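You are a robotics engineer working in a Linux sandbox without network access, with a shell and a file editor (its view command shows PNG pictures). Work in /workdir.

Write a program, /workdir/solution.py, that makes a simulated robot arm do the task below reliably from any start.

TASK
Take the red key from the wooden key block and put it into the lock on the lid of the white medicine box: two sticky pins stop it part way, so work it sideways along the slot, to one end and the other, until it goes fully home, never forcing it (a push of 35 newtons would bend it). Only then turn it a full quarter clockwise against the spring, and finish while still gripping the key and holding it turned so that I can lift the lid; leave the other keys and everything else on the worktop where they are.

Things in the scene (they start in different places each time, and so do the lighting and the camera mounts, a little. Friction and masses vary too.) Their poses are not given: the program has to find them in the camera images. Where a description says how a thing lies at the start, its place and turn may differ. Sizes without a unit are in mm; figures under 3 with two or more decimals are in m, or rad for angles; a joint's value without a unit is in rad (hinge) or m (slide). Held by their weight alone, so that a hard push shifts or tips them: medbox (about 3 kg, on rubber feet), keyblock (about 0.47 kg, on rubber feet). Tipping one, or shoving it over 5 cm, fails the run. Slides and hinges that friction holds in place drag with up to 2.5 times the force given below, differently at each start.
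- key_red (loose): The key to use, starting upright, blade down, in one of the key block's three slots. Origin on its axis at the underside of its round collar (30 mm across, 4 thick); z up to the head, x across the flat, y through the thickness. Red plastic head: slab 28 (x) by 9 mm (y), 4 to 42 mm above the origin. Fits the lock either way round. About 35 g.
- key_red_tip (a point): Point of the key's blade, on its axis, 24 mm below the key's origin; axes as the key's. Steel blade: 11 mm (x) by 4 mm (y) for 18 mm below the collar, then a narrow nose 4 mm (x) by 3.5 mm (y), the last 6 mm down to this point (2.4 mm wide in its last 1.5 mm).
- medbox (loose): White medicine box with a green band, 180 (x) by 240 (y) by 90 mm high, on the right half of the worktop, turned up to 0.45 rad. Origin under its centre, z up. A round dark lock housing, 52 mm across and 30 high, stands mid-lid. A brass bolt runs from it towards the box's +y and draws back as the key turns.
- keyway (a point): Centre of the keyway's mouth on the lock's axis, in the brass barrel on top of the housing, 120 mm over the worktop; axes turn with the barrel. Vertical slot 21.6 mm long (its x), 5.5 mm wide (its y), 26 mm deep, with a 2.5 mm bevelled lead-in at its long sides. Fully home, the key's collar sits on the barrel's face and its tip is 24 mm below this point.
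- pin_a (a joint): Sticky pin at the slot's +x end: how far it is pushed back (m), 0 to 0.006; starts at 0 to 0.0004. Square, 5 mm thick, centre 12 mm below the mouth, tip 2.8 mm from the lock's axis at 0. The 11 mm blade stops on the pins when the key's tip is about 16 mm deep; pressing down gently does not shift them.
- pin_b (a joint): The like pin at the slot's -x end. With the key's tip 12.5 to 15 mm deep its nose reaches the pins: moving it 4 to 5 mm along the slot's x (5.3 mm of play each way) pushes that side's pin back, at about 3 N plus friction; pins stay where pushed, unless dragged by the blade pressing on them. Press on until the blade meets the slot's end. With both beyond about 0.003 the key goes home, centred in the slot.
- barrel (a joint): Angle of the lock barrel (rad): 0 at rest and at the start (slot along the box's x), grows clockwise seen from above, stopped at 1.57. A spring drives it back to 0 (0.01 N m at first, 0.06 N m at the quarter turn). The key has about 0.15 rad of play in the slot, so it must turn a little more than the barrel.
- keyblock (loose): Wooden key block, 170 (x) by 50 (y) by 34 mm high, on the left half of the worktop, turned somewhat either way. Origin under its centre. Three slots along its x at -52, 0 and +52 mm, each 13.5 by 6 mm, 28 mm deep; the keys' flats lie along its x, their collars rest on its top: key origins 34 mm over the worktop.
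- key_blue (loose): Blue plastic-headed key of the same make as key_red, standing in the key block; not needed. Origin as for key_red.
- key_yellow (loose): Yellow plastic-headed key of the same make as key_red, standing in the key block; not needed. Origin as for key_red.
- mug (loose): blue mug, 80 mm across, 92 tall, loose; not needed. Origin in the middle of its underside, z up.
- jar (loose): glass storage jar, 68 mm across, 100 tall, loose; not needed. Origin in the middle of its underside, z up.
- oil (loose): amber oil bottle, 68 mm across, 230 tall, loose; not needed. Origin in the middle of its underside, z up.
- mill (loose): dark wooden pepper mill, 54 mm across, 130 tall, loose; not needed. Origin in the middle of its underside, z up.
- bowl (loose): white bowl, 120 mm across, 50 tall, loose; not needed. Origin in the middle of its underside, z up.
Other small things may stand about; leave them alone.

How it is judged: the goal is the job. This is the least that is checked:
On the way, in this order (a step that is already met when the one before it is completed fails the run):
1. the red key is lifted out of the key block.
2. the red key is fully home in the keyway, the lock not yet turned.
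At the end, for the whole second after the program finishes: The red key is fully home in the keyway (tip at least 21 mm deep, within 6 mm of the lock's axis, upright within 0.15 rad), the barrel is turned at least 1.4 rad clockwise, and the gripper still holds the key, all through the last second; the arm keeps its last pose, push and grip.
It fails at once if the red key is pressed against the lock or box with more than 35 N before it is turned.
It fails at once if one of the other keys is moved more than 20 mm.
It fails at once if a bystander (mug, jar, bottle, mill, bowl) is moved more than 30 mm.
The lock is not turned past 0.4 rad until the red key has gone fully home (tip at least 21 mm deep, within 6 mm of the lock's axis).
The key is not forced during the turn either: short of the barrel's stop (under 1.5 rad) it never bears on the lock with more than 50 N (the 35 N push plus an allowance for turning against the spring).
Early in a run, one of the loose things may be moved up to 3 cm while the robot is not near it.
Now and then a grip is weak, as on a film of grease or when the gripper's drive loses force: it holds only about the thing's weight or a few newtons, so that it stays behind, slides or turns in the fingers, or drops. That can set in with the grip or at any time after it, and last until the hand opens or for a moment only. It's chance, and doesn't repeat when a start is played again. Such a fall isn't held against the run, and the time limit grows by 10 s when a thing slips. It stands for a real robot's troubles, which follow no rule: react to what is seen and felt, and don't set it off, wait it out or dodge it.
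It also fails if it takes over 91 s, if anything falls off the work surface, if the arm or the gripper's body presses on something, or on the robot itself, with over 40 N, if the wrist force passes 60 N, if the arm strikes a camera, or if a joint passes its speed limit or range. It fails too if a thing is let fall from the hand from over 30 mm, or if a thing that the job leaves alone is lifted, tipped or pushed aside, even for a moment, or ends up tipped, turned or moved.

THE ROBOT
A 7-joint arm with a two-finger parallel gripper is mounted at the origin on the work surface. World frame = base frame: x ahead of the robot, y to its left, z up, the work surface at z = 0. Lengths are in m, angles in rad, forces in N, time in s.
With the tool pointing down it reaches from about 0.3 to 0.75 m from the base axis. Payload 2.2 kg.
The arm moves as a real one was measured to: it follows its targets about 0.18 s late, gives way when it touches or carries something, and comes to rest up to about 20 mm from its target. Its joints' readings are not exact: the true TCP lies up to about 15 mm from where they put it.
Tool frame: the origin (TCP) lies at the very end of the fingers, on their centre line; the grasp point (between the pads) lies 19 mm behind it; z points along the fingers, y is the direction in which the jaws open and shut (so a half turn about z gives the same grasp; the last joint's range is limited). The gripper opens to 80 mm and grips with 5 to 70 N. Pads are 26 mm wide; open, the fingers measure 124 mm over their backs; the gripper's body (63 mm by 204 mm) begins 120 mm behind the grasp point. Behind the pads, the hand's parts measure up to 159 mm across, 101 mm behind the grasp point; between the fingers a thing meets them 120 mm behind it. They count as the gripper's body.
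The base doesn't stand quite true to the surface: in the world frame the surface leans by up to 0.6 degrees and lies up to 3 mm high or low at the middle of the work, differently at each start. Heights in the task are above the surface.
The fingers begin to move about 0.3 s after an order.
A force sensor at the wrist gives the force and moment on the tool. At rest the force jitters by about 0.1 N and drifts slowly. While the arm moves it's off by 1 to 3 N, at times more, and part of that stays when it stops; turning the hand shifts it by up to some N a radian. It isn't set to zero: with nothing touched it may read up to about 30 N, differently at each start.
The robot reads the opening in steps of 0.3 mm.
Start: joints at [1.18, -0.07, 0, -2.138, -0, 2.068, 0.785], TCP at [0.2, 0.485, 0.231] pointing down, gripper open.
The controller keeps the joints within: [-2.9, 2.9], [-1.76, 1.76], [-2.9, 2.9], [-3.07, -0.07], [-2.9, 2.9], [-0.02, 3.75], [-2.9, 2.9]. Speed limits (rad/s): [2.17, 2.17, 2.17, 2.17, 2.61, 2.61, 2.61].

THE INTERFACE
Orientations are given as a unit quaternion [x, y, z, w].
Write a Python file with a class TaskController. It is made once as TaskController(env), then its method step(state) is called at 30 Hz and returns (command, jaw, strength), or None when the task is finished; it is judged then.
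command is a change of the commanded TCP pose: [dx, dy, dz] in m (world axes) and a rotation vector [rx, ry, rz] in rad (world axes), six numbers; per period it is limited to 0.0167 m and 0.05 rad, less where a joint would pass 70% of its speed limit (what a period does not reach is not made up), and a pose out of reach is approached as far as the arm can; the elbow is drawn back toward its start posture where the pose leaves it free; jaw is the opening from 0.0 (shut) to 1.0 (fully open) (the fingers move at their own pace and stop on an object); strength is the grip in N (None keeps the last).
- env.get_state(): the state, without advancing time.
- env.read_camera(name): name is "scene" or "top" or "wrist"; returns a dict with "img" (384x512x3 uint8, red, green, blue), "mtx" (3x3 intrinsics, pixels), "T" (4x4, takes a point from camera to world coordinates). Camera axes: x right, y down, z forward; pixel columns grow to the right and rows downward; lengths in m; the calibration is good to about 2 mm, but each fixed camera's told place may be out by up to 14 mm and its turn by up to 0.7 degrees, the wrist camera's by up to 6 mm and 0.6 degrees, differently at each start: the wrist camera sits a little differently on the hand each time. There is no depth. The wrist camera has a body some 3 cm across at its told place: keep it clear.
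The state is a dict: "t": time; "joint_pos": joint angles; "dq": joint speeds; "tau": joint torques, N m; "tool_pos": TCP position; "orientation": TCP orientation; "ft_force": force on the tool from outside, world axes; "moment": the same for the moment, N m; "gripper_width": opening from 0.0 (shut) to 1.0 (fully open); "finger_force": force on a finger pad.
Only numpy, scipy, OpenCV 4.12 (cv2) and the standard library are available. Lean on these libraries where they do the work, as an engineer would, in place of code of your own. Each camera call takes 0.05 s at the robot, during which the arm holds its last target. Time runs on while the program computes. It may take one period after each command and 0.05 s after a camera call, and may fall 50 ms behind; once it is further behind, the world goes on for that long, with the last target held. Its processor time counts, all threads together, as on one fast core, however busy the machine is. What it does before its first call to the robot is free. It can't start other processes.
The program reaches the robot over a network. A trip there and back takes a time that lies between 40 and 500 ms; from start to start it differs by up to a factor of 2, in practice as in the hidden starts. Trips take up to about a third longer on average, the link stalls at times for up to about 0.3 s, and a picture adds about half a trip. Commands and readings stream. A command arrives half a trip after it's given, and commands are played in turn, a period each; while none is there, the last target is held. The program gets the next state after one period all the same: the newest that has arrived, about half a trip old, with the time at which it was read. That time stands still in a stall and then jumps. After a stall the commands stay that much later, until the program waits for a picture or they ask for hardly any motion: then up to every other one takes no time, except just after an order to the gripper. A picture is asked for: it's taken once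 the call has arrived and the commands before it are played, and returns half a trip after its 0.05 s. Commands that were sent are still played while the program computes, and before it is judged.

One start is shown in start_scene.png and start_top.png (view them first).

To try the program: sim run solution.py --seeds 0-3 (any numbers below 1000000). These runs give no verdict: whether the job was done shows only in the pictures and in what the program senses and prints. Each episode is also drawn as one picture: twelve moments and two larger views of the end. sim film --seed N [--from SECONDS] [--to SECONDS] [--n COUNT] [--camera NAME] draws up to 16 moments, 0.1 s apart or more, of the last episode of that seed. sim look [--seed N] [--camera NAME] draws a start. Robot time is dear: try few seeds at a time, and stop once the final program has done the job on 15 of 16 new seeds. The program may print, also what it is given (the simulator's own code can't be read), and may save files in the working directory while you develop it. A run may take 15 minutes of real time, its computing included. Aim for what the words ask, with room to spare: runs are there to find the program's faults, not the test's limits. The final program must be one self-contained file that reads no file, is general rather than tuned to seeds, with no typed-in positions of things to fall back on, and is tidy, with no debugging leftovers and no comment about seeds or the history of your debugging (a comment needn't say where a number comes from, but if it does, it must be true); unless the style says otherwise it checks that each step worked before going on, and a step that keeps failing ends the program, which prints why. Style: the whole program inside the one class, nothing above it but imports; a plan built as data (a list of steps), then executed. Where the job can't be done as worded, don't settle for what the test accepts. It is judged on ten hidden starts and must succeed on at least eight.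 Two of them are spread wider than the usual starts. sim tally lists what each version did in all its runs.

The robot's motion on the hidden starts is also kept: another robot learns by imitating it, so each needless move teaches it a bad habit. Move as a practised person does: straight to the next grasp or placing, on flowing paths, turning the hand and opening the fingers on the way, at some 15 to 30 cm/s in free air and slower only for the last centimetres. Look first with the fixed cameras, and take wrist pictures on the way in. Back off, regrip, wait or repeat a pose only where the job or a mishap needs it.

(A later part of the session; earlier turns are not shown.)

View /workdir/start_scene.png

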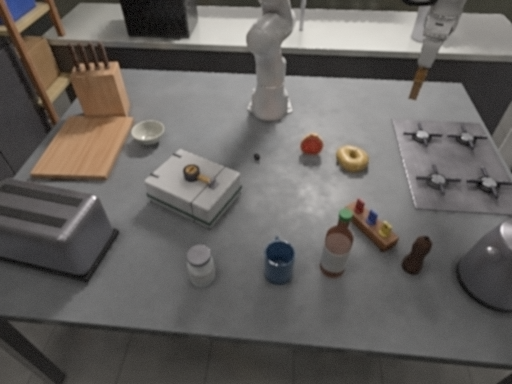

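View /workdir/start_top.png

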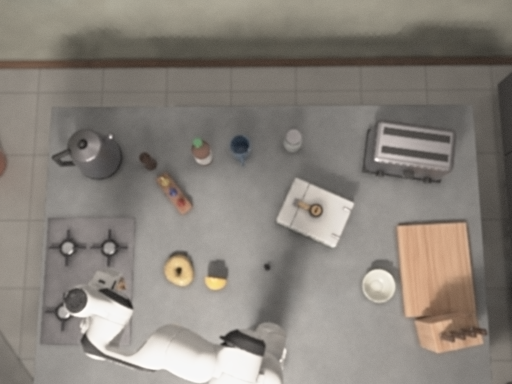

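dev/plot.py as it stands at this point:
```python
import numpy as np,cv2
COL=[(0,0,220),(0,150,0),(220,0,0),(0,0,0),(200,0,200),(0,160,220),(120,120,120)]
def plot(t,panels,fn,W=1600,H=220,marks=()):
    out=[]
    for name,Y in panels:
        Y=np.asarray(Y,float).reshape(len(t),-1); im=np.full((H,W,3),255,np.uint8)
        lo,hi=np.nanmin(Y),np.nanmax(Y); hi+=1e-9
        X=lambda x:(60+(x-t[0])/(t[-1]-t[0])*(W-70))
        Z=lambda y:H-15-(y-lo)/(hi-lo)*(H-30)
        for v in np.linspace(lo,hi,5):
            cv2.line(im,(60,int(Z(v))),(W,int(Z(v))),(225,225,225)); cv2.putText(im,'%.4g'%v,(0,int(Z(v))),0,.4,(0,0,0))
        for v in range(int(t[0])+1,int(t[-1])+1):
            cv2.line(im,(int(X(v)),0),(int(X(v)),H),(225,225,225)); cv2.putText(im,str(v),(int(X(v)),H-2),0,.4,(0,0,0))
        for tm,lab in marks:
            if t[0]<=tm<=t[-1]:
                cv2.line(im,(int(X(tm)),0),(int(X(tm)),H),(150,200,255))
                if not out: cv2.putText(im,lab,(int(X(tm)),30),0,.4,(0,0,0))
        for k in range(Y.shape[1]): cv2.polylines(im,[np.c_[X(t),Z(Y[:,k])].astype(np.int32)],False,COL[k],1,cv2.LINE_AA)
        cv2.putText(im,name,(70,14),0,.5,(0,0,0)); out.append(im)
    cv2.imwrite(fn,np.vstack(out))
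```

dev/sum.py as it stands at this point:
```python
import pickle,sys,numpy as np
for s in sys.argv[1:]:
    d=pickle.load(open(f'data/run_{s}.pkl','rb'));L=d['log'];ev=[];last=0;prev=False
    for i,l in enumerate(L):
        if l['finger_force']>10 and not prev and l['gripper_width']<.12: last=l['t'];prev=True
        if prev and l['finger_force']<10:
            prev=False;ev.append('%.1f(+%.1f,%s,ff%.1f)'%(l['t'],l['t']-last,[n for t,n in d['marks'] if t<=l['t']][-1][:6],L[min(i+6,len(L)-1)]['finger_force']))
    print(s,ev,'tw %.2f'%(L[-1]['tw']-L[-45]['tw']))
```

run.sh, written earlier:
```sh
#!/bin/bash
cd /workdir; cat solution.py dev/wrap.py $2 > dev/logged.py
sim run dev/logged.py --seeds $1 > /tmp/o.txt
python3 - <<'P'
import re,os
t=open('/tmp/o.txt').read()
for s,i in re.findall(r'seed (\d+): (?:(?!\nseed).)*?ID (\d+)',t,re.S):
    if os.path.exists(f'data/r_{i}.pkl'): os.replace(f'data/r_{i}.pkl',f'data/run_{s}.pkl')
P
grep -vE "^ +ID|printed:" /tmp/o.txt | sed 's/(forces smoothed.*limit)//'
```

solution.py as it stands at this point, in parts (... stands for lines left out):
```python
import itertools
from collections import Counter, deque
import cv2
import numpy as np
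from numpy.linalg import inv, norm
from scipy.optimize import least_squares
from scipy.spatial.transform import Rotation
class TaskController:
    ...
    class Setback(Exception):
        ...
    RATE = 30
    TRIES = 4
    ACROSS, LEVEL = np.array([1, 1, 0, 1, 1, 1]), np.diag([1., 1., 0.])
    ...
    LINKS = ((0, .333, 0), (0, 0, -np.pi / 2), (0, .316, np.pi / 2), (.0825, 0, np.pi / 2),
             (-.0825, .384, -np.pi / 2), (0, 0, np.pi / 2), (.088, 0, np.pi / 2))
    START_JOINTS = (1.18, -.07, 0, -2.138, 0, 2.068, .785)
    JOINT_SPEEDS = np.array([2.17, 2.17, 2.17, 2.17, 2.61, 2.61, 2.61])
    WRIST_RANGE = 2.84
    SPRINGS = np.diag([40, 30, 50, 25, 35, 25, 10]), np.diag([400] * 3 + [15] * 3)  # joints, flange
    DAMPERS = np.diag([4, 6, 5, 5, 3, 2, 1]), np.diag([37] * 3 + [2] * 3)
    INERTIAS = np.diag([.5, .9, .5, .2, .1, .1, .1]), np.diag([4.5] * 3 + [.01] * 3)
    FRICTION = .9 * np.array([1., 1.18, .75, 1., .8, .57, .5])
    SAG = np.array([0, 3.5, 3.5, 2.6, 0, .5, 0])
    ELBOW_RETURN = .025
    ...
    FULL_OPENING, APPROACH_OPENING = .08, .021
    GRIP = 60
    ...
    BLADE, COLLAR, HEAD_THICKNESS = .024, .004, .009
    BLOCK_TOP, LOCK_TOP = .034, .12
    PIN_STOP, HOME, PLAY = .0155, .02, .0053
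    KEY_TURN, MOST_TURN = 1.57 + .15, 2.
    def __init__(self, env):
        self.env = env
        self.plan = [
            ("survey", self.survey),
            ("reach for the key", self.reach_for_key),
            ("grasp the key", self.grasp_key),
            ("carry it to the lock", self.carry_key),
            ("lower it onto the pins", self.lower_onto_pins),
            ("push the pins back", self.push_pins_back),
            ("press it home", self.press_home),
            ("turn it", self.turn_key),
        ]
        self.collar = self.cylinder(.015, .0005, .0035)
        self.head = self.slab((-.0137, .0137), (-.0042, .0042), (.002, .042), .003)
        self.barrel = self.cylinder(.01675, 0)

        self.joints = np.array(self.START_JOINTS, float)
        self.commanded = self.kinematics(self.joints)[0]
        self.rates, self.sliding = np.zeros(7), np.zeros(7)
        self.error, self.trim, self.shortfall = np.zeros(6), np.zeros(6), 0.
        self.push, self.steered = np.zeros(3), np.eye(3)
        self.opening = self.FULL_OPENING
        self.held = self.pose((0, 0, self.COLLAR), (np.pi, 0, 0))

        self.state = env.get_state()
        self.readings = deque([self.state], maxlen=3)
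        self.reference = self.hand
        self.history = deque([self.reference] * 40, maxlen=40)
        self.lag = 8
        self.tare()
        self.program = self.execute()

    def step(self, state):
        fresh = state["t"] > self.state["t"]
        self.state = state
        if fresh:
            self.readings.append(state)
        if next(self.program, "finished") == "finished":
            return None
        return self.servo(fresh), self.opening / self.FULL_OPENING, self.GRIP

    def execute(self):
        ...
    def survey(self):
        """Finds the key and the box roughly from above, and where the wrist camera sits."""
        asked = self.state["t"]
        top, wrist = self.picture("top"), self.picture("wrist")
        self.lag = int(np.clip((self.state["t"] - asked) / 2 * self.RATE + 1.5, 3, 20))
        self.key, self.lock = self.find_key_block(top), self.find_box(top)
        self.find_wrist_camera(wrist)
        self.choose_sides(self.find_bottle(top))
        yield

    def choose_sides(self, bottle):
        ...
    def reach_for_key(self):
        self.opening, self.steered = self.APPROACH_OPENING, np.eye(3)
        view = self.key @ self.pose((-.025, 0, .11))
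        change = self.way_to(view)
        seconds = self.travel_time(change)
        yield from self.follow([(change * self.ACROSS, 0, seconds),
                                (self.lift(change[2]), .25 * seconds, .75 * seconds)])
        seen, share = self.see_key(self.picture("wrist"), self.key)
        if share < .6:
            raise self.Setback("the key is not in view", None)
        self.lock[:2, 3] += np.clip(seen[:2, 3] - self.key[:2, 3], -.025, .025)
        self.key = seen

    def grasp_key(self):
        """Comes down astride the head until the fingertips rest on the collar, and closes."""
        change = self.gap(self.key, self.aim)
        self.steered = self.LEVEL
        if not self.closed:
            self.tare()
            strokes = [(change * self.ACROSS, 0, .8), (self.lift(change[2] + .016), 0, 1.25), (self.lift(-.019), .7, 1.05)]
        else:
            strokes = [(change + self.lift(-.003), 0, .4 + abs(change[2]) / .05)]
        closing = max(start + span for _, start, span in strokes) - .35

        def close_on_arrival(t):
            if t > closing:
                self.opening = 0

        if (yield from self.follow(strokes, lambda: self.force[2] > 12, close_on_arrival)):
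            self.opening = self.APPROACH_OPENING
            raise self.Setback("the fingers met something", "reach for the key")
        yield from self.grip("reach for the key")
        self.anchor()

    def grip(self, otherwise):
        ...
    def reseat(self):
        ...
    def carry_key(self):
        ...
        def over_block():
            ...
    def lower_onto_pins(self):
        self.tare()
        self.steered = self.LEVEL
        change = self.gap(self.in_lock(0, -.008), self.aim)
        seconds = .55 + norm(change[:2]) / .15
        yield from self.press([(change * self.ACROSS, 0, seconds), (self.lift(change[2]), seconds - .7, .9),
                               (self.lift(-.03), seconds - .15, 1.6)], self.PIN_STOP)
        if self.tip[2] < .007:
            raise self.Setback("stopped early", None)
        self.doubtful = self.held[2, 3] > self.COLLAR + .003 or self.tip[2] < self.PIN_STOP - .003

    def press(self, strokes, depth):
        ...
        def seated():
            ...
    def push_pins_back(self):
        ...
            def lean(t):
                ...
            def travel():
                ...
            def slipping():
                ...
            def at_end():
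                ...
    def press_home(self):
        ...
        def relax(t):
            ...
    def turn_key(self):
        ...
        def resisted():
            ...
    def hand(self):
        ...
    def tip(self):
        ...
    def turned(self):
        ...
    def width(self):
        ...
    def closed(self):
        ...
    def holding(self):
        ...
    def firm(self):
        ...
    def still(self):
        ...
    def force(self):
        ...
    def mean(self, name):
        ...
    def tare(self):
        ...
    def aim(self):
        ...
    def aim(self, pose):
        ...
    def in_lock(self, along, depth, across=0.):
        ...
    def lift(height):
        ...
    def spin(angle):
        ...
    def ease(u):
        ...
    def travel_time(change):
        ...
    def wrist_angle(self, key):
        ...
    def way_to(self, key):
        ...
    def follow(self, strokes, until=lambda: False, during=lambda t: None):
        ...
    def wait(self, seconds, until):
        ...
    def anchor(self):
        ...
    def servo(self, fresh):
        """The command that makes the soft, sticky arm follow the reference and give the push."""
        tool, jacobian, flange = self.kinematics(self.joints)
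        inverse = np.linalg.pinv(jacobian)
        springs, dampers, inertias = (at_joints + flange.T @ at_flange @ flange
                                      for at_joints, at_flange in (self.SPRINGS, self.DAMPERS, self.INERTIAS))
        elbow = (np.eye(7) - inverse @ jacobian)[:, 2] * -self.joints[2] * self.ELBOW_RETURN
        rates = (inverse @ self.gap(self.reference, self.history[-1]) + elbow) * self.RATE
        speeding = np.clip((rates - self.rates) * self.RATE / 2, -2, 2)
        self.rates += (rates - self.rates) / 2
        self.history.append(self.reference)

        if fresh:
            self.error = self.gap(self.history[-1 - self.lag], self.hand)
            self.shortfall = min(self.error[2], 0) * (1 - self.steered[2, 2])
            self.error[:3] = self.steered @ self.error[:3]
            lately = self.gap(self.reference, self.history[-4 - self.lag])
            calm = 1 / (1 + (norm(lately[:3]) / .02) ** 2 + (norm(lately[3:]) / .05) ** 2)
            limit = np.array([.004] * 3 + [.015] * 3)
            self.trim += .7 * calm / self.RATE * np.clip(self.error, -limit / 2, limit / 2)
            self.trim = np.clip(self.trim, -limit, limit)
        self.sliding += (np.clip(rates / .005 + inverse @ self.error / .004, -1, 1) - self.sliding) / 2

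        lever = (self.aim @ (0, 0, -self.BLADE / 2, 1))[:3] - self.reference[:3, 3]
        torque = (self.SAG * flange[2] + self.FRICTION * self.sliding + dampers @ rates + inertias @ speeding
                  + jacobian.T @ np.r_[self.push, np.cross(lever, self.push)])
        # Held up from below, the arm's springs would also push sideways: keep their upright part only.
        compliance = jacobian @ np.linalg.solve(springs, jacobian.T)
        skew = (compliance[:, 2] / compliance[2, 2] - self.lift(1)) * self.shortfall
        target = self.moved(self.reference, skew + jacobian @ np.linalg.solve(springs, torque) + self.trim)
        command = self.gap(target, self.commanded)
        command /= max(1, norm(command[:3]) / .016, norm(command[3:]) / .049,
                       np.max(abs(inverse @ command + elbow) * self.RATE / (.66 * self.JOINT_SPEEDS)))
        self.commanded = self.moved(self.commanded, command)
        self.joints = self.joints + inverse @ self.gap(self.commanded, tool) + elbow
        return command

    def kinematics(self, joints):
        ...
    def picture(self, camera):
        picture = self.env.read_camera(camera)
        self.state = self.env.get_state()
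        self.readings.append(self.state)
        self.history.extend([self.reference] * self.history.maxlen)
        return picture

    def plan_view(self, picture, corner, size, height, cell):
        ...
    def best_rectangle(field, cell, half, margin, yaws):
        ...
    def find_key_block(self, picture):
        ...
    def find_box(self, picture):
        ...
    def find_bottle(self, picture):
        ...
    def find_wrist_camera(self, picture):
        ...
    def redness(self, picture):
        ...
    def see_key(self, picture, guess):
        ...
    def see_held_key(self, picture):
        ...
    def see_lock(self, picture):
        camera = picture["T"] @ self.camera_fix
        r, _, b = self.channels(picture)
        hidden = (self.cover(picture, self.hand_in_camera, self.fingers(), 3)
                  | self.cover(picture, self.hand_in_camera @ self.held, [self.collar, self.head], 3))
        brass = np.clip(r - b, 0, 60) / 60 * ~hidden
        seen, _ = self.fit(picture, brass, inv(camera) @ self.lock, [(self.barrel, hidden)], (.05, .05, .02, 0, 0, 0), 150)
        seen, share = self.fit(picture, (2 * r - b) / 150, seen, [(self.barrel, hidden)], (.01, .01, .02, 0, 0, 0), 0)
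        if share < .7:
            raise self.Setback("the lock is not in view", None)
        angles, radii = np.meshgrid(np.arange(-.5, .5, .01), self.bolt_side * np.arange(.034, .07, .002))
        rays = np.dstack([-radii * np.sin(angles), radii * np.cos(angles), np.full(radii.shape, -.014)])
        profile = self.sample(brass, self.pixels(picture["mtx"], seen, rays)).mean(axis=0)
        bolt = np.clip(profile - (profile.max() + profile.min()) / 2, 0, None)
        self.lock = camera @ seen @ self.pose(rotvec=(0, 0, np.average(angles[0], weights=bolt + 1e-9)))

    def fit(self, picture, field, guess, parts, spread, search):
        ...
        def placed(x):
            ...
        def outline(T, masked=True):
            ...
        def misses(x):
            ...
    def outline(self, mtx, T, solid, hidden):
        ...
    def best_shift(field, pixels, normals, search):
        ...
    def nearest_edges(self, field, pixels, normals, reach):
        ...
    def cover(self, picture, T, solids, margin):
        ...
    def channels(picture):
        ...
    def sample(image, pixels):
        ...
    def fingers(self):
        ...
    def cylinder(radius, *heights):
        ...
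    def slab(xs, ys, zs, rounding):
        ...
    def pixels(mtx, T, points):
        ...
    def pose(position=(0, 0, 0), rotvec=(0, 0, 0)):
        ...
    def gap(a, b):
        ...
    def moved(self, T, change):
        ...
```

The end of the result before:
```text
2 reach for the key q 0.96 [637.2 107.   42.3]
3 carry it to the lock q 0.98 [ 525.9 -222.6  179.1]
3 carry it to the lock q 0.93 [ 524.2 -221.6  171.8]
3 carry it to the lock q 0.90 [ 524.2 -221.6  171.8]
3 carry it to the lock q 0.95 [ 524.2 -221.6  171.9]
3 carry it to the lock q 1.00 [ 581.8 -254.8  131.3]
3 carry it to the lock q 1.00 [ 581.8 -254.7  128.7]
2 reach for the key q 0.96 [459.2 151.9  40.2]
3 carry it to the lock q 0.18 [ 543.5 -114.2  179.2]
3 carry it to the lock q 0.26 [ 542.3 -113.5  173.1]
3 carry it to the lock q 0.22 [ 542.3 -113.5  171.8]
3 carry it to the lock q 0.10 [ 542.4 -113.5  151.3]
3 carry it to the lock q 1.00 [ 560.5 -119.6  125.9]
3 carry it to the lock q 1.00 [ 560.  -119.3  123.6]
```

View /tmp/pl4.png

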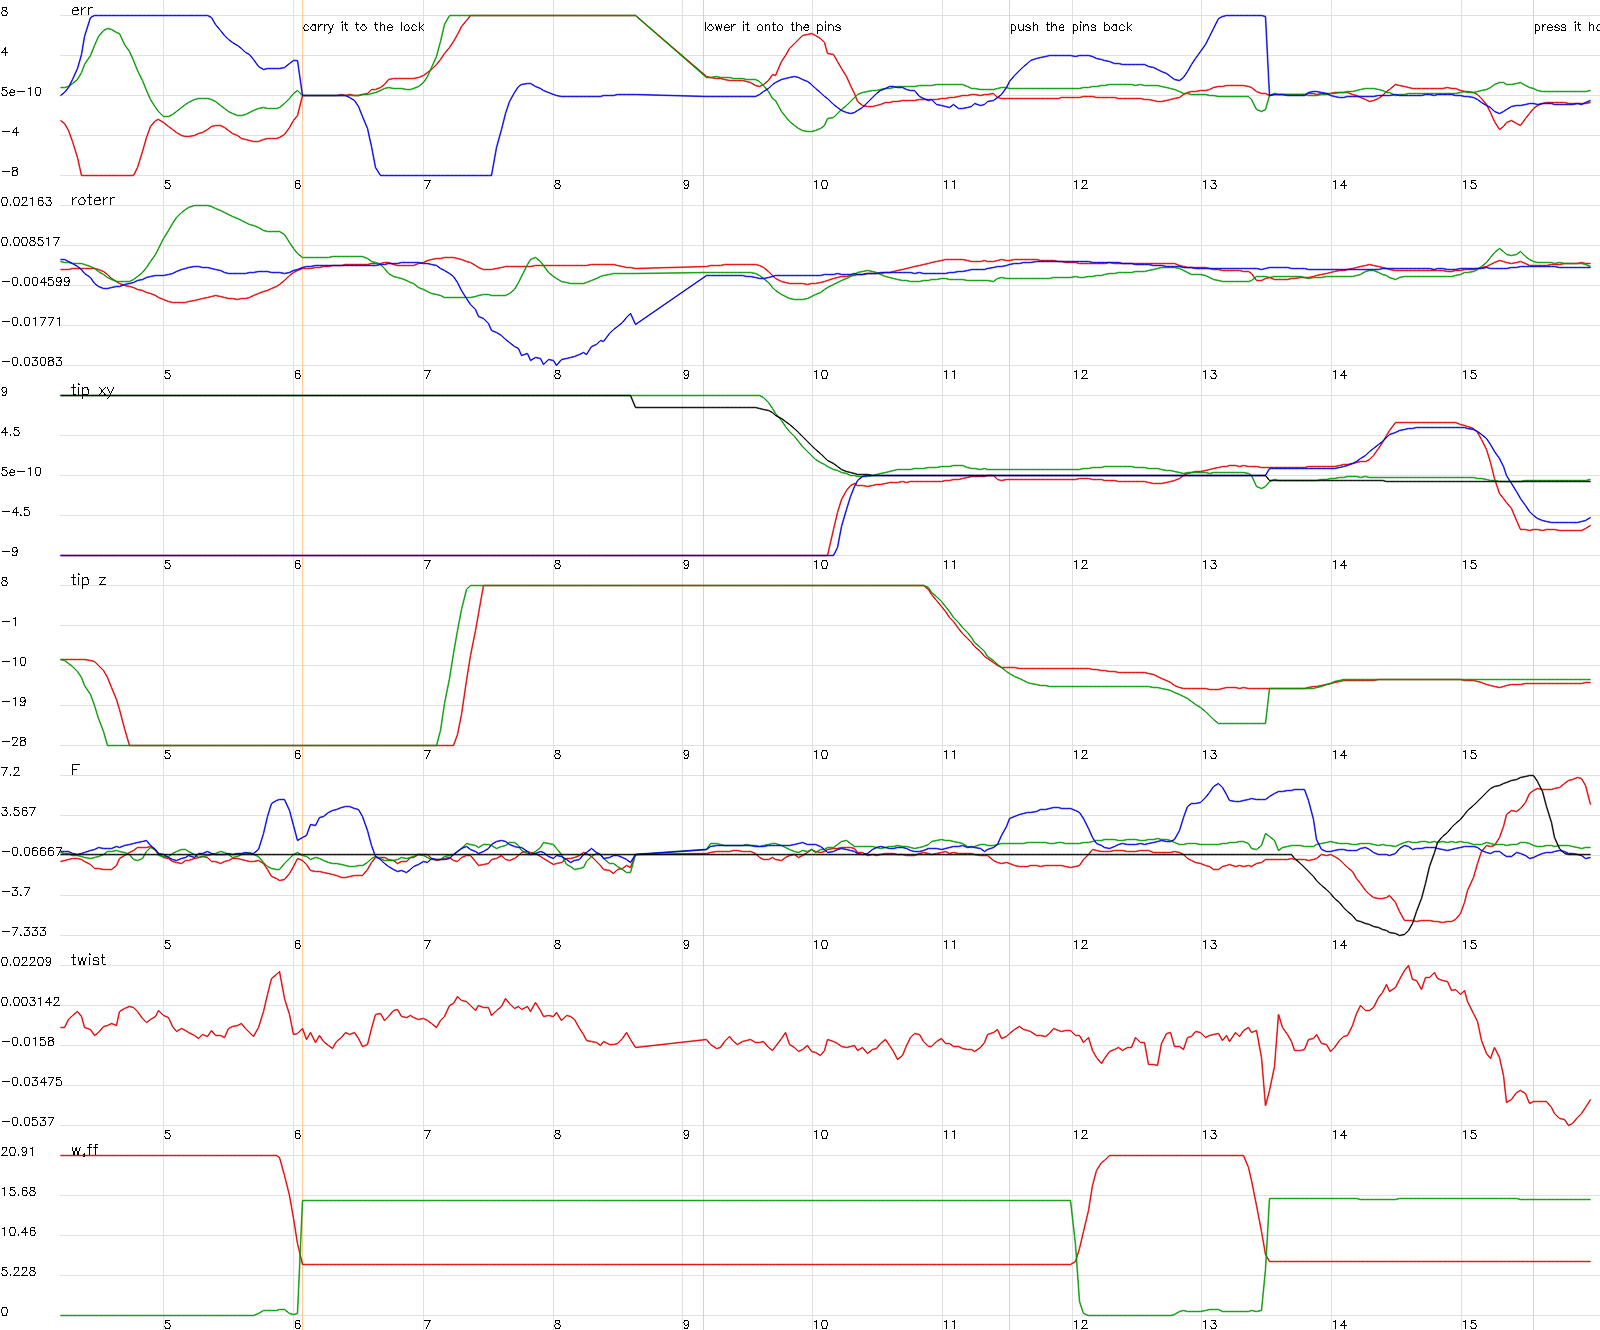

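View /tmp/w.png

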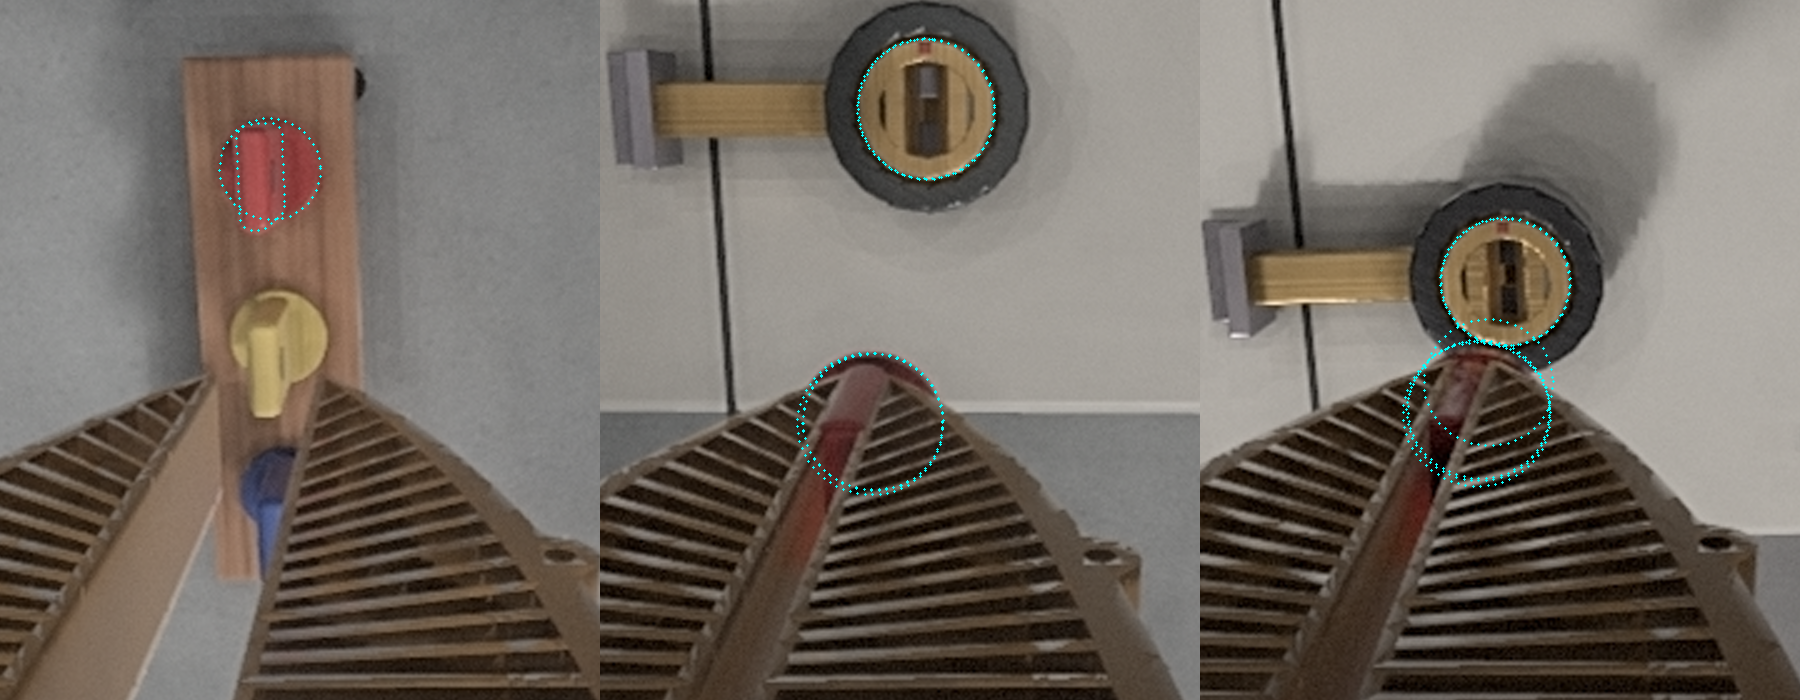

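```bash
cd /workdir; cat > /tmp/l.py <<'E'
import sys;sys.path[:0]=['dev','.']
import pickle
from plot import *
from solution import TaskController as TC
from scipy.spatial.transform import Rotation as R
ims=[]
for s in sys.argv[1:]:
    d=pickle.load(open(f'data/run_{s}.pkl','rb'));L=d['log']
    f=lambda T:np.r_[T[:3,3],.1*T[:3,0]]
    ref=np.array([f(l['ref']) for l in L]);h=np.array([f(TC.pose(l['tool_pos'],R.from_quat(l['orientation']).as_rotvec())) for l in L]);t=np.array([l['t'] for l in L])
    lag=np.zeros(len(L));st=np.zeros(len(L))
    for i in range(30,len(L)):
        e=np.linalg.norm(ref[i-np.arange(30)]-h[i],axis=1);k=np.argmin(e)
        if np.linalg.norm(ref[i-k]-ref[i-k-1])>.001: lag[i]=k
    for i in range(1,len(L)): st[i]=st[i-1]+1 if t[i]==t[i-1] else 0
    plot(np.arange(len(L))/30,[(s,np.c_[lag,st,np.full(len(L),d['lag']),np.r_[0,np.diff(t)]*30])],'/tmp/x.png',H=170);ims.append(cv2.imread('/tmp/x.png'))
cv2.imwrite('/tmp/pl.png',np.vstack(ims))
E
python3 /tmp/l.py 4 5 6 7 8 9 10 11
```

View /tmp/pl.png

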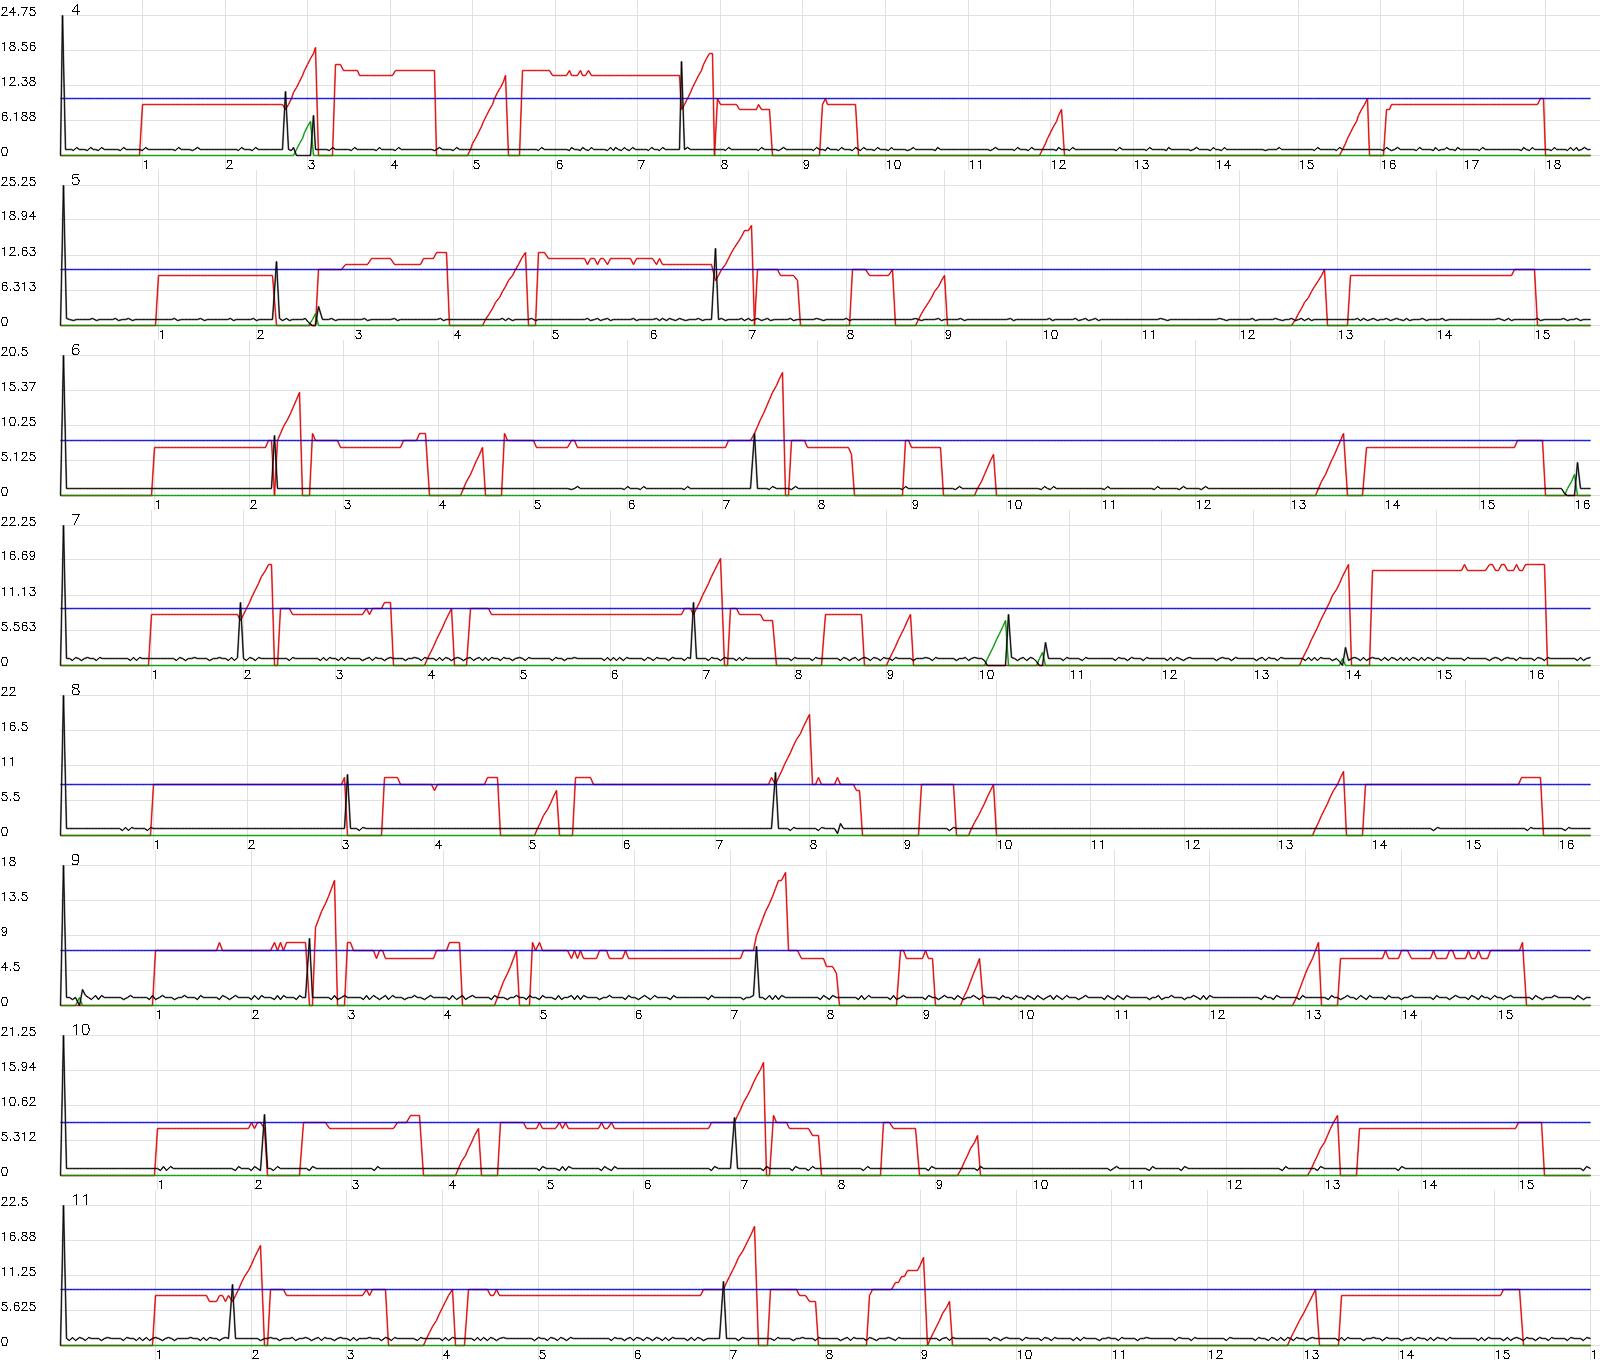

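```bash
cd /workdir; python3 - <<'E'
s=open('solution.py').read()
s=s.replace('''        self.lag = 8
''','''        self.round_trip = self.lag = self.stalled = 0
''').replace('''        self.state = state
        if fresh:
            self.readings.append(state)
''','''        self.state = state
        if fresh:
            self.readings.append(state)
        # After a stall of the link, commands stay that much later until the next picture.
        self.stalled = 0 if fresh else self.stalled + 1
        self.lag = min(max(self.lag, self.round_trip + self.stalled), self.history.maxlen - 5)
''').replace('''        asked = self.state["t"]
        top, wrist = self.picture("top"), self.picture("wrist")
        self.lag = int(np.clip((self.state["t"] - asked) / 2 * self.RATE + 1.5, 3, 20))
''','''        top, wrist = self.picture("top"), self.picture("wrist")
''').replace('''        picture = self.env.read_camera(camera)
        self.state = self.env.get_state()
''','''        asked = self.state["t"]
        picture = self.env.read_camera(camera)
        self.state = self.env.get_state()
        self.picture_times.append(self.state["t"] - asked)
        self.lag = self.round_trip = int(np.median(self.picture_times) * self.RATE)
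''').replace("self.lag = self.stalled = 0\n","self.lag = self.stalled = 0\n        self.picture_times = []\n")
s=s.replace("self.shortfall = min(self.error[2], 0) * (1 - self.steered[2, 2])","self.shortfall = min(max(self.error[2], -self.force[2] / 500), 0) * (1 - self.steered[2, 2])")
s=s.replace('''        yield from self.grip("reach for the key")
''','''        yield from self.grip("reach for the key")
        self.held[0, 3] = np.clip((inv(self.hand) @ self.key)[0, 3], -.005, .005)
''')
s=s.replace("view = self.key @ self.pose((-.025, 0, .11))","view = self.key @ self.pose((-.03, 0, .11))")
s=s.replace('''            raise self.Setback("the key is not in view", None)
        self.lock[:2, 3] += np.clip(seen[:2, 3] - self.key[:2, 3], -.025, .025)
''','''            self.key = self.key @ self.pose((-.035, 0, 0))
            raise self.Setback("the key is not in view", "reach for the key")
        self.lock[:2, 3] += np.clip(seen[:2, 3] - self.key[:2, 3], -.025, .025)
''')
s=s.replace('''        if share < .7:
            raise self.Setback("the lock is not in view", None)
''','''        if share < .7 or self.sample(hidden.astype(np.uint8), self.pixels(picture["mtx"], seen, np.zeros((1, 1, 3)))):
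            self.lock = self.lock @ self.pose((-.035, 0, 0))
            raise self.Setback("the lock is not in view", "carry it to the lock")
''')
s=s.replace('raise self.Setback("stopped early", None)','raise self.Setback("the key has missed the slot", "carry it to the lock")')
open('solution.py','w').write(s)
E
dev/run.sh 12-27 > /tmp/b.txt; cut -c1-130 /tmp/b.txt | grep -vE "survey|reach for the key  |drawn"; python3 dev/sum.py $(seq 12 27)
```

```text
seed 12: ran (19.95 s, 0.28 s of it while the program computed)
  peaks : {'wrist_N': 8.79, 'joint_speed': 0.66}
        6.0 grasp the key            tip [ 254.6 -280.8  106.2] F [-0.6  1.   6.3] w 6.6 ff 61 held [0.8 0.  4.  0. ]
        9.2 carry it to the lock     tip [-52.5  -8.7 -27.4] F [ 0.1 -0.3 -0.1] w 6.6 ff 61 held [0.8 0.  4.  0. ]
       11.5 lower it onto the pins   tip [-1.  -0.6 15.5] F [-1.6  0.   6.2] w 6.6 ff 61 held [0.8 0.  4.  0. ]
       13.8 push the pins back       tip [-5.  -1.3 11.7] F [-5.7  2.   0.7] w 6.6 ff 61 held [0.8 0.  4.  0. ]
       15.4 press it home            tip [-0.8 -1.7 23.6] F [-1.1  0.1  4.5] w 6.6 ff 61 held [0.8 0.  4.  0. ]
       18.4 turn it                  tip [ 1.1  0.9 23.5] F [-4.2 -0.3  6. ] w 6.6 ff 61 held [0.8 0.  4.  0. ]
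    The key is home, turned and held.
seed 13: ran (28.42 s, 0.24 s of it while the program computed)
  peaks : {'wrist_N': 10.46, 'joint_speed': 0.66}
        4.9 grasp the key            tip [ 179.2 -428.6  103. ] F [-1.3 -0.5  4.5] w 6.6 ff 55 held [0.8 0.  4.  0. ]
        4.9 carry it to the lock     tip [ 179.2 -428.6  103. ] F [-1.6 -0.8  4.5] w 7.6 ff 23 held [0.8 0.  4.  0. ]
    Setback at 'carry it to the lock': the grip is weak; going on from 'grasp the key'.
        6.8 grasp the key            tip [ 179.6 -427.7  103.4] F [0.1 1.  3.1] w 6.6 ff 56 held [0.5 0.  4.  0. ]
       10.1 carry it to the lock     tip [-39.9 -34.4 -18.2] F [ 0.2  0.  -0. ] w 6.3 ff 60 held [-0.3 -0.4 16.   0. ]
       12.9 lower it onto the pins   tip [ 0.2  0.6 21.2] F [-0.6  0.4  0.7] w 6.3 ff 60 held [-0.3 -0.4 16.   0. ]
       16.7 push the pins back       tip [-11.8   0.1   2.1] F [ 0.2  0.3 -0.1] w 6.3 ff 60 held [-0.3 -0.4  4.   0. ]
       18.2 press it home            tip [-2.7  0.4 15.5] F [-0.9  0.   9.4] w 6.3 ff 60 held [-0.3 -0.4  4.   0. ]
    Setback at 'press it home': the key is not home; going on from 'push the pins back'.
       21.4 push the pins back       tip [-5.3  0.  11.1] F [-5.8  1.6  1.4] w 6.6 ff 60 held [-0.3 -0.4  4.   0. ]
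       23.3 press it home            tip [-0.5 -0.3 24.2] F [-0.6  0.4  5.2] w 6.6 ff 60 held [-0.3 -0.4  4.   0. ]
       26.8 turn it                  tip [ 0.8  0.6 24.2] F [-4.3  0.5  7.4] w 6.6 ff 60 held [-0.3 -0.4  4.   0. ]
    The key is home, turned and held.
seed 14: ran (18.84 s, 0.23 s of it while the program computed)
  peaks : {'wrist_N': 6.96, 'joint_speed': 0.52}
        5.2 grasp the key            tip [-54.  417.8 106.1] F [-0.4  1.4  2.9] w 6.6 ff 60 held [-0.9  0.   4.   0. ]
        8.4 carry it to the lock     tip [-50.5  21.1 -28.1] F [0.  0.  0.1] w 6.6 ff 60 held [-1.2  0.1  4.   0. ]
       10.7 lower it onto the pins   tip [ 0.9 -0.7 14. ] F [-1.1  0.1  4.5] w 6.6 ff 60 held [-1.2  0.1  4.   0. ]
       12.8 push the pins back       tip [-5.4 -0.8 13. ] F [ 5.5  2.  -0.8] w 6.6 ff 61 held [-1.2  0.1  4.   0. ]
       14.3 press it home            tip [ 0.  -0.7 22.2] F [-0.7  0.6  3. ] w 6.6 ff 61 held [-1.2  0.1  4.   0. ]
       17.4 turn it                  tip [ 0.6  0.3 22.2] F [1.1 0.5 3. ] w 6.6 ff 61 held [-1.2  0.1  4.   0. ]
    The key is home, turned and held.
seed 15: ran (19.9 s, 0.23 s of it while the program computed)
  peaks : {'wrist_N': 10.33, 'joint_speed': 0.66}
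        5.1 grasp the key            tip [ 251.2 -372.3  105.1] F [0.2 0.5 4.6] w 6.6 ff 61 held [0.7 0.  4.  0. ]
        8.4 carry it to the lock     tip [-26.1   7.5 -33.5] F [-0.5  0.2  0.3] w 6.6 ff 61 held [0.7 0.  4.  0. ]
       10.5 lower it onto the pins   tip [-1.5 -0.5 14.4] F [-0.7  0.4  5.7] w 6.6 ff 61 held [0.7 0.  4.  0. ]
       13.8 push the pins back       tip [-8.4 -1.2  9.4] F [-5.5  2.8  0.6] w 6.6 ff 61 held [0.7 0.  4.  0. ]
       15.5 press it home            tip [-2.7 -1.8 22.7] F [-0.9  0.4  4.9] w 6.6 ff 61 held [0.7 0.  4.  0. ]
       18.5 turn it                  tip [ 2.4  2.3 22.3] F [-3.9 -0.2  6.4] w 6.6 ff 61 held [0.7 0.  4.  0. ]
    The key is home, turned and held.
seed 16: ran (18.86 s, 0.2 s of it while the program computed)
  peaks : {'wrist_N': 6.89, 'joint_speed': 0.53}
        4.9 grasp the key            tip [-150.8  507.2  103.2] F [-1.4  0.2  2.6] w 7.0 ff 61 held [-1.2  0.   4.   0. ]
        8.4 carry it to the lock     tip [-32.7  28.2 -25.7] F [-0.6  0.5 -0.4] w 7.0 ff 61 held [-0.3  0.4  4.   0. ]
       10.7 lower it onto the pins   tip [ 0.9 -0.3 15.3] F [-1.1  1.   7. ] w 7.0 ff 61 held [-0.3  0.4  4.   0. ]
       12.8 push the pins back       tip [-5.7 -0.3 13.9] F [ 6.2 -0.9 -0.2] w 7.0 ff 61 held [-0.3  0.4  4.   0. ]
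       14.3 press it home            tip [-0.7  0.2 23.4] F [-1.1  0.9  4.3] w 7.0 ff 61 held [-0.3  0.4  4.   0. ]
       17.4 turn it                  tip [ 0.8  1.5 23.4] F [2.  0.7 2.5] w 7.0 ff 61 held [-0.3  0.4  4.   0. ]
    The key is home, turned and held.
seed 17: ran (20.57 s, 0.21 s of it while the program computed)
  peaks : {'wrist_N': 7.76, 'joint_speed': 0.52}
        5.1 grasp the key            tip [-247.   414.7  102.1] F [0.  1.6 0.9] w 6.6 ff 60 held [-0.5  0.   4.   0. ]
        8.5 carry it to the lock     tip [-52.4  28.6 -27. ] F [-0.1  0.3 -0.2] w 6.6 ff 60 held [-1.9  0.4  4.  -0. ]
       10.9 lower it onto the pins   tip [ 0.5  0.3 17. ] F [-1.1  0.2  4.3] w 6.6 ff 60 held [-1.9  0.4  4.  -0. ]
       13.6 push the pins back       tip [-4.7  0.3 15.4] F [ 5.4 -0.6  0.2] w 6.6 ff 61 held [-1.9  0.4  4.  -0. ]
       15.6 press it home            tip [ 1.   0.5 25.1] F [-0.5  0.4  1.9] w 6.6 ff 61 held [-1.9  0.4  4.  -0. ]
       18.9 turn it                  tip [ 0.3  1.2 25. ] F [-2.3  0.3  4.5] w 7.0 ff 61 held [-1.9  0.4  4.  -0. ]
    The key is home, turned and held.
seed 18: ran (19.01 s, 0.23 s of it while the program computed)
  peaks : {'wrist_N': 7.92, 'joint_speed': 0.55}
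        5.2 grasp the key            tip [-78.7 503.9 100.6] F [ 0.3 -0.3  1. ] w 6.6 ff 61 held [-1.2  0.   4.   0. ]
        8.7 carry it to the lock     tip [-33.8 -17.7 -29.1] F [ 0.2 -0.4 -0.9] w 6.6 ff 61 held [-1.9  0.2  4.  -0. ]
       10.7 lower it onto the pins   tip [ 0.8  0.4 15. ] F [-0.6  1.   3.4] w 6.6 ff 61 held [-1.9  0.2  4.  -0. ]
       13.1 push the pins back       tip [-6.3  0.8 13.6] F [ 6.  -2.5  1.1] w 6.6 ff 61 held [-1.9  0.2  4.  -0. ]
       14.6 press it home            tip [ 0.4  1.1 23.4] F [-0.6  0.4  3.4] w 6.6 ff 61 held [-1.9  0.2  4.  -0. ]
       17.6 turn it                  tip [ 0.9  1.6 23.2] F [-1.8  0.4  5.7] w 7.0 ff 61 held [-1.9  0.2  4.  -0. ]
    The key is home, turned and held.
seed 19: ran (21.08 s, 0.28 s of it while the program computed)
  peaks : {'wrist_N': 9.55, 'joint_speed': 0.66}
        5.6 grasp the key            tip [  35.9 -395.8  103. ] F [-0.2  1.1  4.4] w 6.6 ff 61 held [0.1 0.  4.  0. ]
        8.6 carry it to the lock     tip [-34.5  11.1 -23.3] F [-0.3 -0.6 -0.2] w 6.6 ff 61 held [-0.8 -0.3 11.6  0. ]
       11.3 lower it onto the pins   tip [-0.8 -0.  20.9] F [ 1.1  0.3 -0.4] w 6.6 ff 61 held [-0.8 -0.3 11.6  0. ]
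       15.1 push the pins back       tip [-7.3 -1.  10.5] F [-4.6  2.4  1.9] w 7.0 ff 61 held [-0.8 -0.3  4.   0. ]
       16.7 press it home            tip [-1.6 -0.9 23.4] F [-1.3  1.   5.3] w 7.0 ff 61 held [-0.8 -0.3  4.   0. ]
       19.7 turn it                  tip [ 0.7  0.6 23.4] F [-4.5  0.5  8.4] w 7.0 ff 61 held [-0.8 -0.3  4.   0. ]
    The key is home, turned and held.
seed 20: ran (20.02 s, 0.22 s of it while the program computed)
  peaks : {'wrist_N': 7.04, 'joint_speed': 0.54}
        5.9 grasp the key            tip [ 29.4 207.1 103.6] F [-1.3  1.   2.9] w 7.0 ff 60 held [-1.5  0.   4.   0. ]
        8.3 carry it to the lock     tip [-35.8  19.2 -18.7] F [-0.4 -0.2 -0.3] w 7.0 ff 61 held [-2.4 -0.3 13.3  0. ]
       10.6 lower it onto the pins   tip [-0.1  0.2 20. ] F [-0.4  0.4  2.6] w 7.0 ff 61 held [-2.4 -0.3 13.3  0. ]
       13.8 push the pins back       tip [-7.8 -0.1  9.7] F [ 5.6  0.3 -0.8] w 6.6 ff 60 held [-2.4 -0.3  4.   0. ]
       15.5 press it home            tip [-0.7  0.  21.9] F [-0.7  0.8  3.9] w 6.6 ff 60 held [-2.4 -0.3  4.   0. ]
       18.5 turn it                  tip [ 2.2  2.  21.8] F [1.4 0.4 2.4] w 7.0 ff 60 held [-2.4 -0.3  4.   0. ]
    The key is home, turned and held.
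seed 21: ran (20.71 s, 0.17 s of it while the program computed)
  peaks : {'wrist_N': 11.55, 'joint_speed': 0.66}
        5.2 grasp the key            tip [ 292.6 -353.2  104. ] F [0.6 0.8 4.7] w 6.6 ff 61 held [0.3 0.  4.  0. ]
        8.6 carry it to the lock     tip [-15.8 -23.5 -26.9] F [-0.1  0.1  0.1] w 6.6 ff 61 held [0.3 0.  4.  0. ]
       10.8 lower it onto the pins   tip [-1.7 -0.4 16.3] F [-0.5  0.3  5.4] w 6.6 ff 61 held [0.3 0.  4.  0. ]
       14.6 push the pins back       tip [-8.6 -0.6 13.8] F [-5.6  2.4  0.3] w 6.6 ff 61 held [0.3 0.  4.  0. ]
       16.1 press it home            tip [-1.6 -0.7 24.5] F [-0.7 -0.   3.4] w 6.6 ff 61 held [0.3 0.  4.  0. ]
       19.2 turn it                  tip [ 1.1  2.4 24.2] F [-1.5 -0.5  4.8] w 6.6 ff 61 held [0.3 0.  4.  0. ]
    The key is home, turned and held.
seed 22: ran (19.67 s, 0.2 s of it while the program computed)
  peaks : {'wrist_N': 6.73, 'joint_speed': 0.53}
        5.2 grasp the key            tip [ 76.5 536.2 105.9] F [-1.9  0.8  4.1] w 7.0 ff 60 held [-1.5  0.   4.   0. ]
        9.1 carry it to the lock     tip [-54.2  17.5 -30. ] F [-0.5 -0.6 -0.2] w 7.0 ff 60 held [-1.1  0.   4.  -0. ]
       11.4 lower it onto the pins   tip [ 1.2 -0.4 15.3] F [-0.4  1.1  4. ] w 7.0 ff 60 held [-1.1  0.   4.  -0. ]
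       13.5 push the pins back       tip [-5.9 -0.4 14.1] F [ 5.9  1.5 -1. ] w 6.6 ff 61 held [-1.1  0.   4.  -0. ]
       15.1 press it home            tip [-0.2 -0.3 23.6] F [-0.4  1.   3. ] w 6.6 ff 61 held [-1.1  0.   4.  -0. ]
       18.2 turn it                  tip [-0.   0.2 23.5] F [1.6 0.8 1.9] w 7.0 ff 61 held [-1.1  0.   4.  -0. ]
    The key is home, turned and held.
seed 23: ran (33.29 s, 0.21 s of it while the program computed)
  peaks : {'wrist_N': 12.09, 'joint_speed': 0.66}
        5.3 grasp the key            tip [ 414.  -356.2  104.6] F [-0.1 -0.2  3.5] w 6.6 ff 61 held [1. 0. 4. 0.]
        9.2 carry it to the lock     tip [-18.  -21.4 -13.7] F [ 0.2 -0.5 -0.5] w 6.6 ff 61 held [ 0.1 -0.1 14.5 -0. ]
       11.4 lower it onto the pins   tip [ 0.3 -0.5 20. ] F [-0.8  0.5  3.4] w 6.6 ff 61 held [ 0.1 -0.1 14.5 -0. ]
       15.6 push the pins back       tip [-11.1  -1.    3.3] F [-0.5  0.7  0.4] w 6.6 ff 61 held [ 0.1 -0.1  4.  -0. ]
       17.2 press it home            tip [-2.4 -0.7 16. ] F [-1.  -0.4 10.2] w 6.6 ff 61 held [ 0.1 -0.1  4.  -0. ]
    Setback at 'press it home': the key is not home; going on from 'push the pins back'.
       21.4 push the pins back       tip [-4.5 -0.4 13.1] F [-5.2  1.9  1.1] w 6.6 ff 61 held [ 0.1 -0.1  4.  -0. ]
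       23.5 press it home            tip [ 1.2 -0.7 16.7] F [-1.5 -0.2  7.7] w 6.6 ff 61 held [ 0.1 -0.1  4.  -0. ]
    Setback at 'press it home': the key is not home; going on from 'push the pins back'.
       27.8 push the pins back       tip [-5.9 -0.7 13. ] F [-6.1  1.7  0.8] w 6.6 ff 62 held [ 0.1 -0.1  4.  -0. ]
       29.2 press it home            tip [-1.  -0.5 23.1] F [-2.   1.2  6.1] w 6.6 ff 62 held [ 0.1 -0.1  4.  -0. ]
       31.9 turn it                  tip [ 1.3  1.5 23. ] F [-0.6 -0.3  4.5] w 6.6 ff 62 held [ 0.1 -0.1  4.  -0. ]
    The key is home, turned and held.
seed 24: ran (21.27 s, 0.2 s of it while the program computed)
  peaks : {'wrist_N': 6.62, 'joint_speed': 0.52}
        5.7 grasp the key            tip [  1.1 297.8 100.4] F [-2.6 -1.9  4.5] w 6.6 ff 56 held [-1.4  0.   4.   0. ]
        5.8 carry it to the lock     tip [  1.  297.8 100.5] F [-1.  -0.9  2.8] w 8.3 ff 12 held [-1.4  0.   4.   0. ]
    Setback at 'carry it to the lock': the grip is weak; going on from 'grasp the key'.
        7.8 grasp the key            tip [  0.9 297.7 100.9] F [-1.2 -1.   3.9] w 6.6 ff 57 held [-1.5  0.   4.   0. ]
       10.5 carry it to the lock     tip [-31.8  35.3 -28.9] F [-0.8 -0.3 -0.4] w 6.3 ff 60 held [-2.5  0.2  4.   0. ]
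       12.7 lower it onto the pins   tip [ 0.6  0.3 15.4] F [-0.3  0.1  3.6] w 6.3 ff 60 held [-2.5  0.2  4.   0. ]
       15.0 push the pins back       tip [-6.8  0.5 14.1] F [ 6.1  0.1 -0.4] w 6.3 ff 60 held [-2.5  0.2  4.   0. ]
       16.7 press it home            tip [-0.   0.7 23.8] F [-0.3 -0.1  3. ] w 6.3 ff 60 held [-2.5  0.2  4.   0. ]
       19.8 turn it                  tip [-0.2  0.3 23.7] F [-0.3 -0.2  5. ] w 6.3 ff 60 held [-2.5  0.2  4.   0. ]
    The key is home, turned and held.
seed 25: ran (19.77 s, 0.23 s of it while the program computed)
  peaks : {'wrist_N': 7.81, 'joint_speed': 0.54}
        5.4 grasp the key            tip [-20.3 454.9 104.6] F [-1.   1.5  4.2] w 7.0 ff 61 held [-1.3  0.   4.   0. ]
        8.7 carry it to the lock     tip [-55.4  21.6 -28.4] F [-0.1  0.7 -0.1] w 7.0 ff 61 held [-1.2  0.2  4.  -0. ]
       11.1 lower it onto the pins   tip [ 1.  -0.3 15.3] F [-1.1  0.6  4.4] w 7.0 ff 61 held [-1.2  0.2  4.  -0. ]
       13.5 push the pins back       tip [-5.9 -0.7 14.2] F [ 5.7 -0.8 -0.9] w 7.0 ff 61 held [-1.2  0.2  4.  -0. ]
       15.2 press it home            tip [ 0.9 -0.3 23.5] F [-0.5  0.7  3.1] w 7.0 ff 61 held [-1.2  0.2  4.  -0. ]
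       18.3 turn it                  tip [ 0.2 -0.8 23.5] F [-0.1  0.9  5.5] w 7.0 ff 61 held [-1.2  0.2  4.  -0. ]
    The key is home, turned and held.
seed 26: ran (18.7 s, 0.23 s of it while the program computed)
  peaks : {'wrist_N': 6.83, 'joint_speed': 0.54}
        5.2 grasp the key            tip [ 53.  352.1 107.5] F [0.1 0.4 3.3] w 6.6 ff 60 held [-1.  0.  4.  0.]
        8.1 carry it to the lock     tip [-61.3   5.7 -31.9] F [ 0.4  0.1 -0.3] w 6.6 ff 61 held [-1.6  0.2  4.  -0. ]
       10.3 lower it onto the pins   tip [ 0.7  0.  14.8] F [-1.6  0.3  5.3] w 6.6 ff 61 held [-1.6  0.2  4.  -0. ]
       12.6 push the pins back       tip [-4.9 -0.  13.3] F [6.2 1.8 0.2] w 6.6 ff 61 held [-1.6  0.2  4.  -0. ]
       14.2 press it home            tip [ 2.2  0.1 22.9] F [-0.8  0.2  3.9] w 6.6 ff 61 held [-1.6  0.2  4.  -0. ]
       17.2 turn it                  tip [ 1.6  0.  23.1] F [-1.4 -0.5  5.1] w 7.0 ff 61 held [-1.6  0.2  4.  -0. ]
    The key is home, turned and held.
seed 27: ran (18.22 s, 0.18 s of it while the program computed)
  peaks : {'wrist_N': 6.54, 'joint_speed': 0.52}
        5.1 grasp the key            tip [-116.6  366.9   99.5] F [-0.7  0.1  3.2] w 6.6 ff 61 held [-0.8  0.   4.   0. ]
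        8.0 carry it to the lock     tip [-55.8  29.1 -24.9] F [-0.7  0.1  0.2] w 6.6 ff 61 held [-0.8  0.   4.   0. ]
       10.3 lower it onto the pins   tip [ 0.6  0.5 17.2] F [-0.6  0.3  3.5] w 6.6 ff 61 held [-0.8  0.   4.   0. ]
       12.2 push the pins back       tip [-5.   0.8 16.2] F [ 5.7 -0.9 -0.8] w 6.6 ff 61 held [-0.8  0.   4.   0. ]
       13.8 press it home            tip [ 1.2  1.3 25.5] F [-0.5  0.8  2.5] w 6.6 ff 61 held [-0.8  0.   4.   0. ]
       16.8 turn it                  tip [-0.7 -0.7 25.2] F [-3.2  0.9  4.7] w 6.6 ff 61 held [-0.8  0.   4.   0. ]
    The key is home, turned and held.
16 run
12 [] tw 0.30
13 ['6.1(+1.2,grasp ,ff1.7)', '13.4(+6.6,push t,ff0.9)', '18.7(+4.6,push t,ff2.7)'] tw 0.12
14 [] tw 0.27
15 [] tw 0.20
16 [] tw 0.21
17 [] tw 0.13
18 [] tw 0.12
19 ['11.8(+6.2,push t,ff0.0)'] tw 0.30
20 ['11.1(+5.3,push t,ff1.3)'] tw 0.13
21 [] tw 0.27
22 [] tw 0.26
23 ['11.9(+6.6,push t,ff1.1)', '17.7(+5.1,push t,ff3.1)', '24.0(+5.6,push t,ff2.5)'] tw 0.48
24 ['7.0(+1.2,grasp ,ff1.3)'] tw 0.21
25 [] tw 0.24
26 [] tw 0.17
27 [] tw 0.23
```

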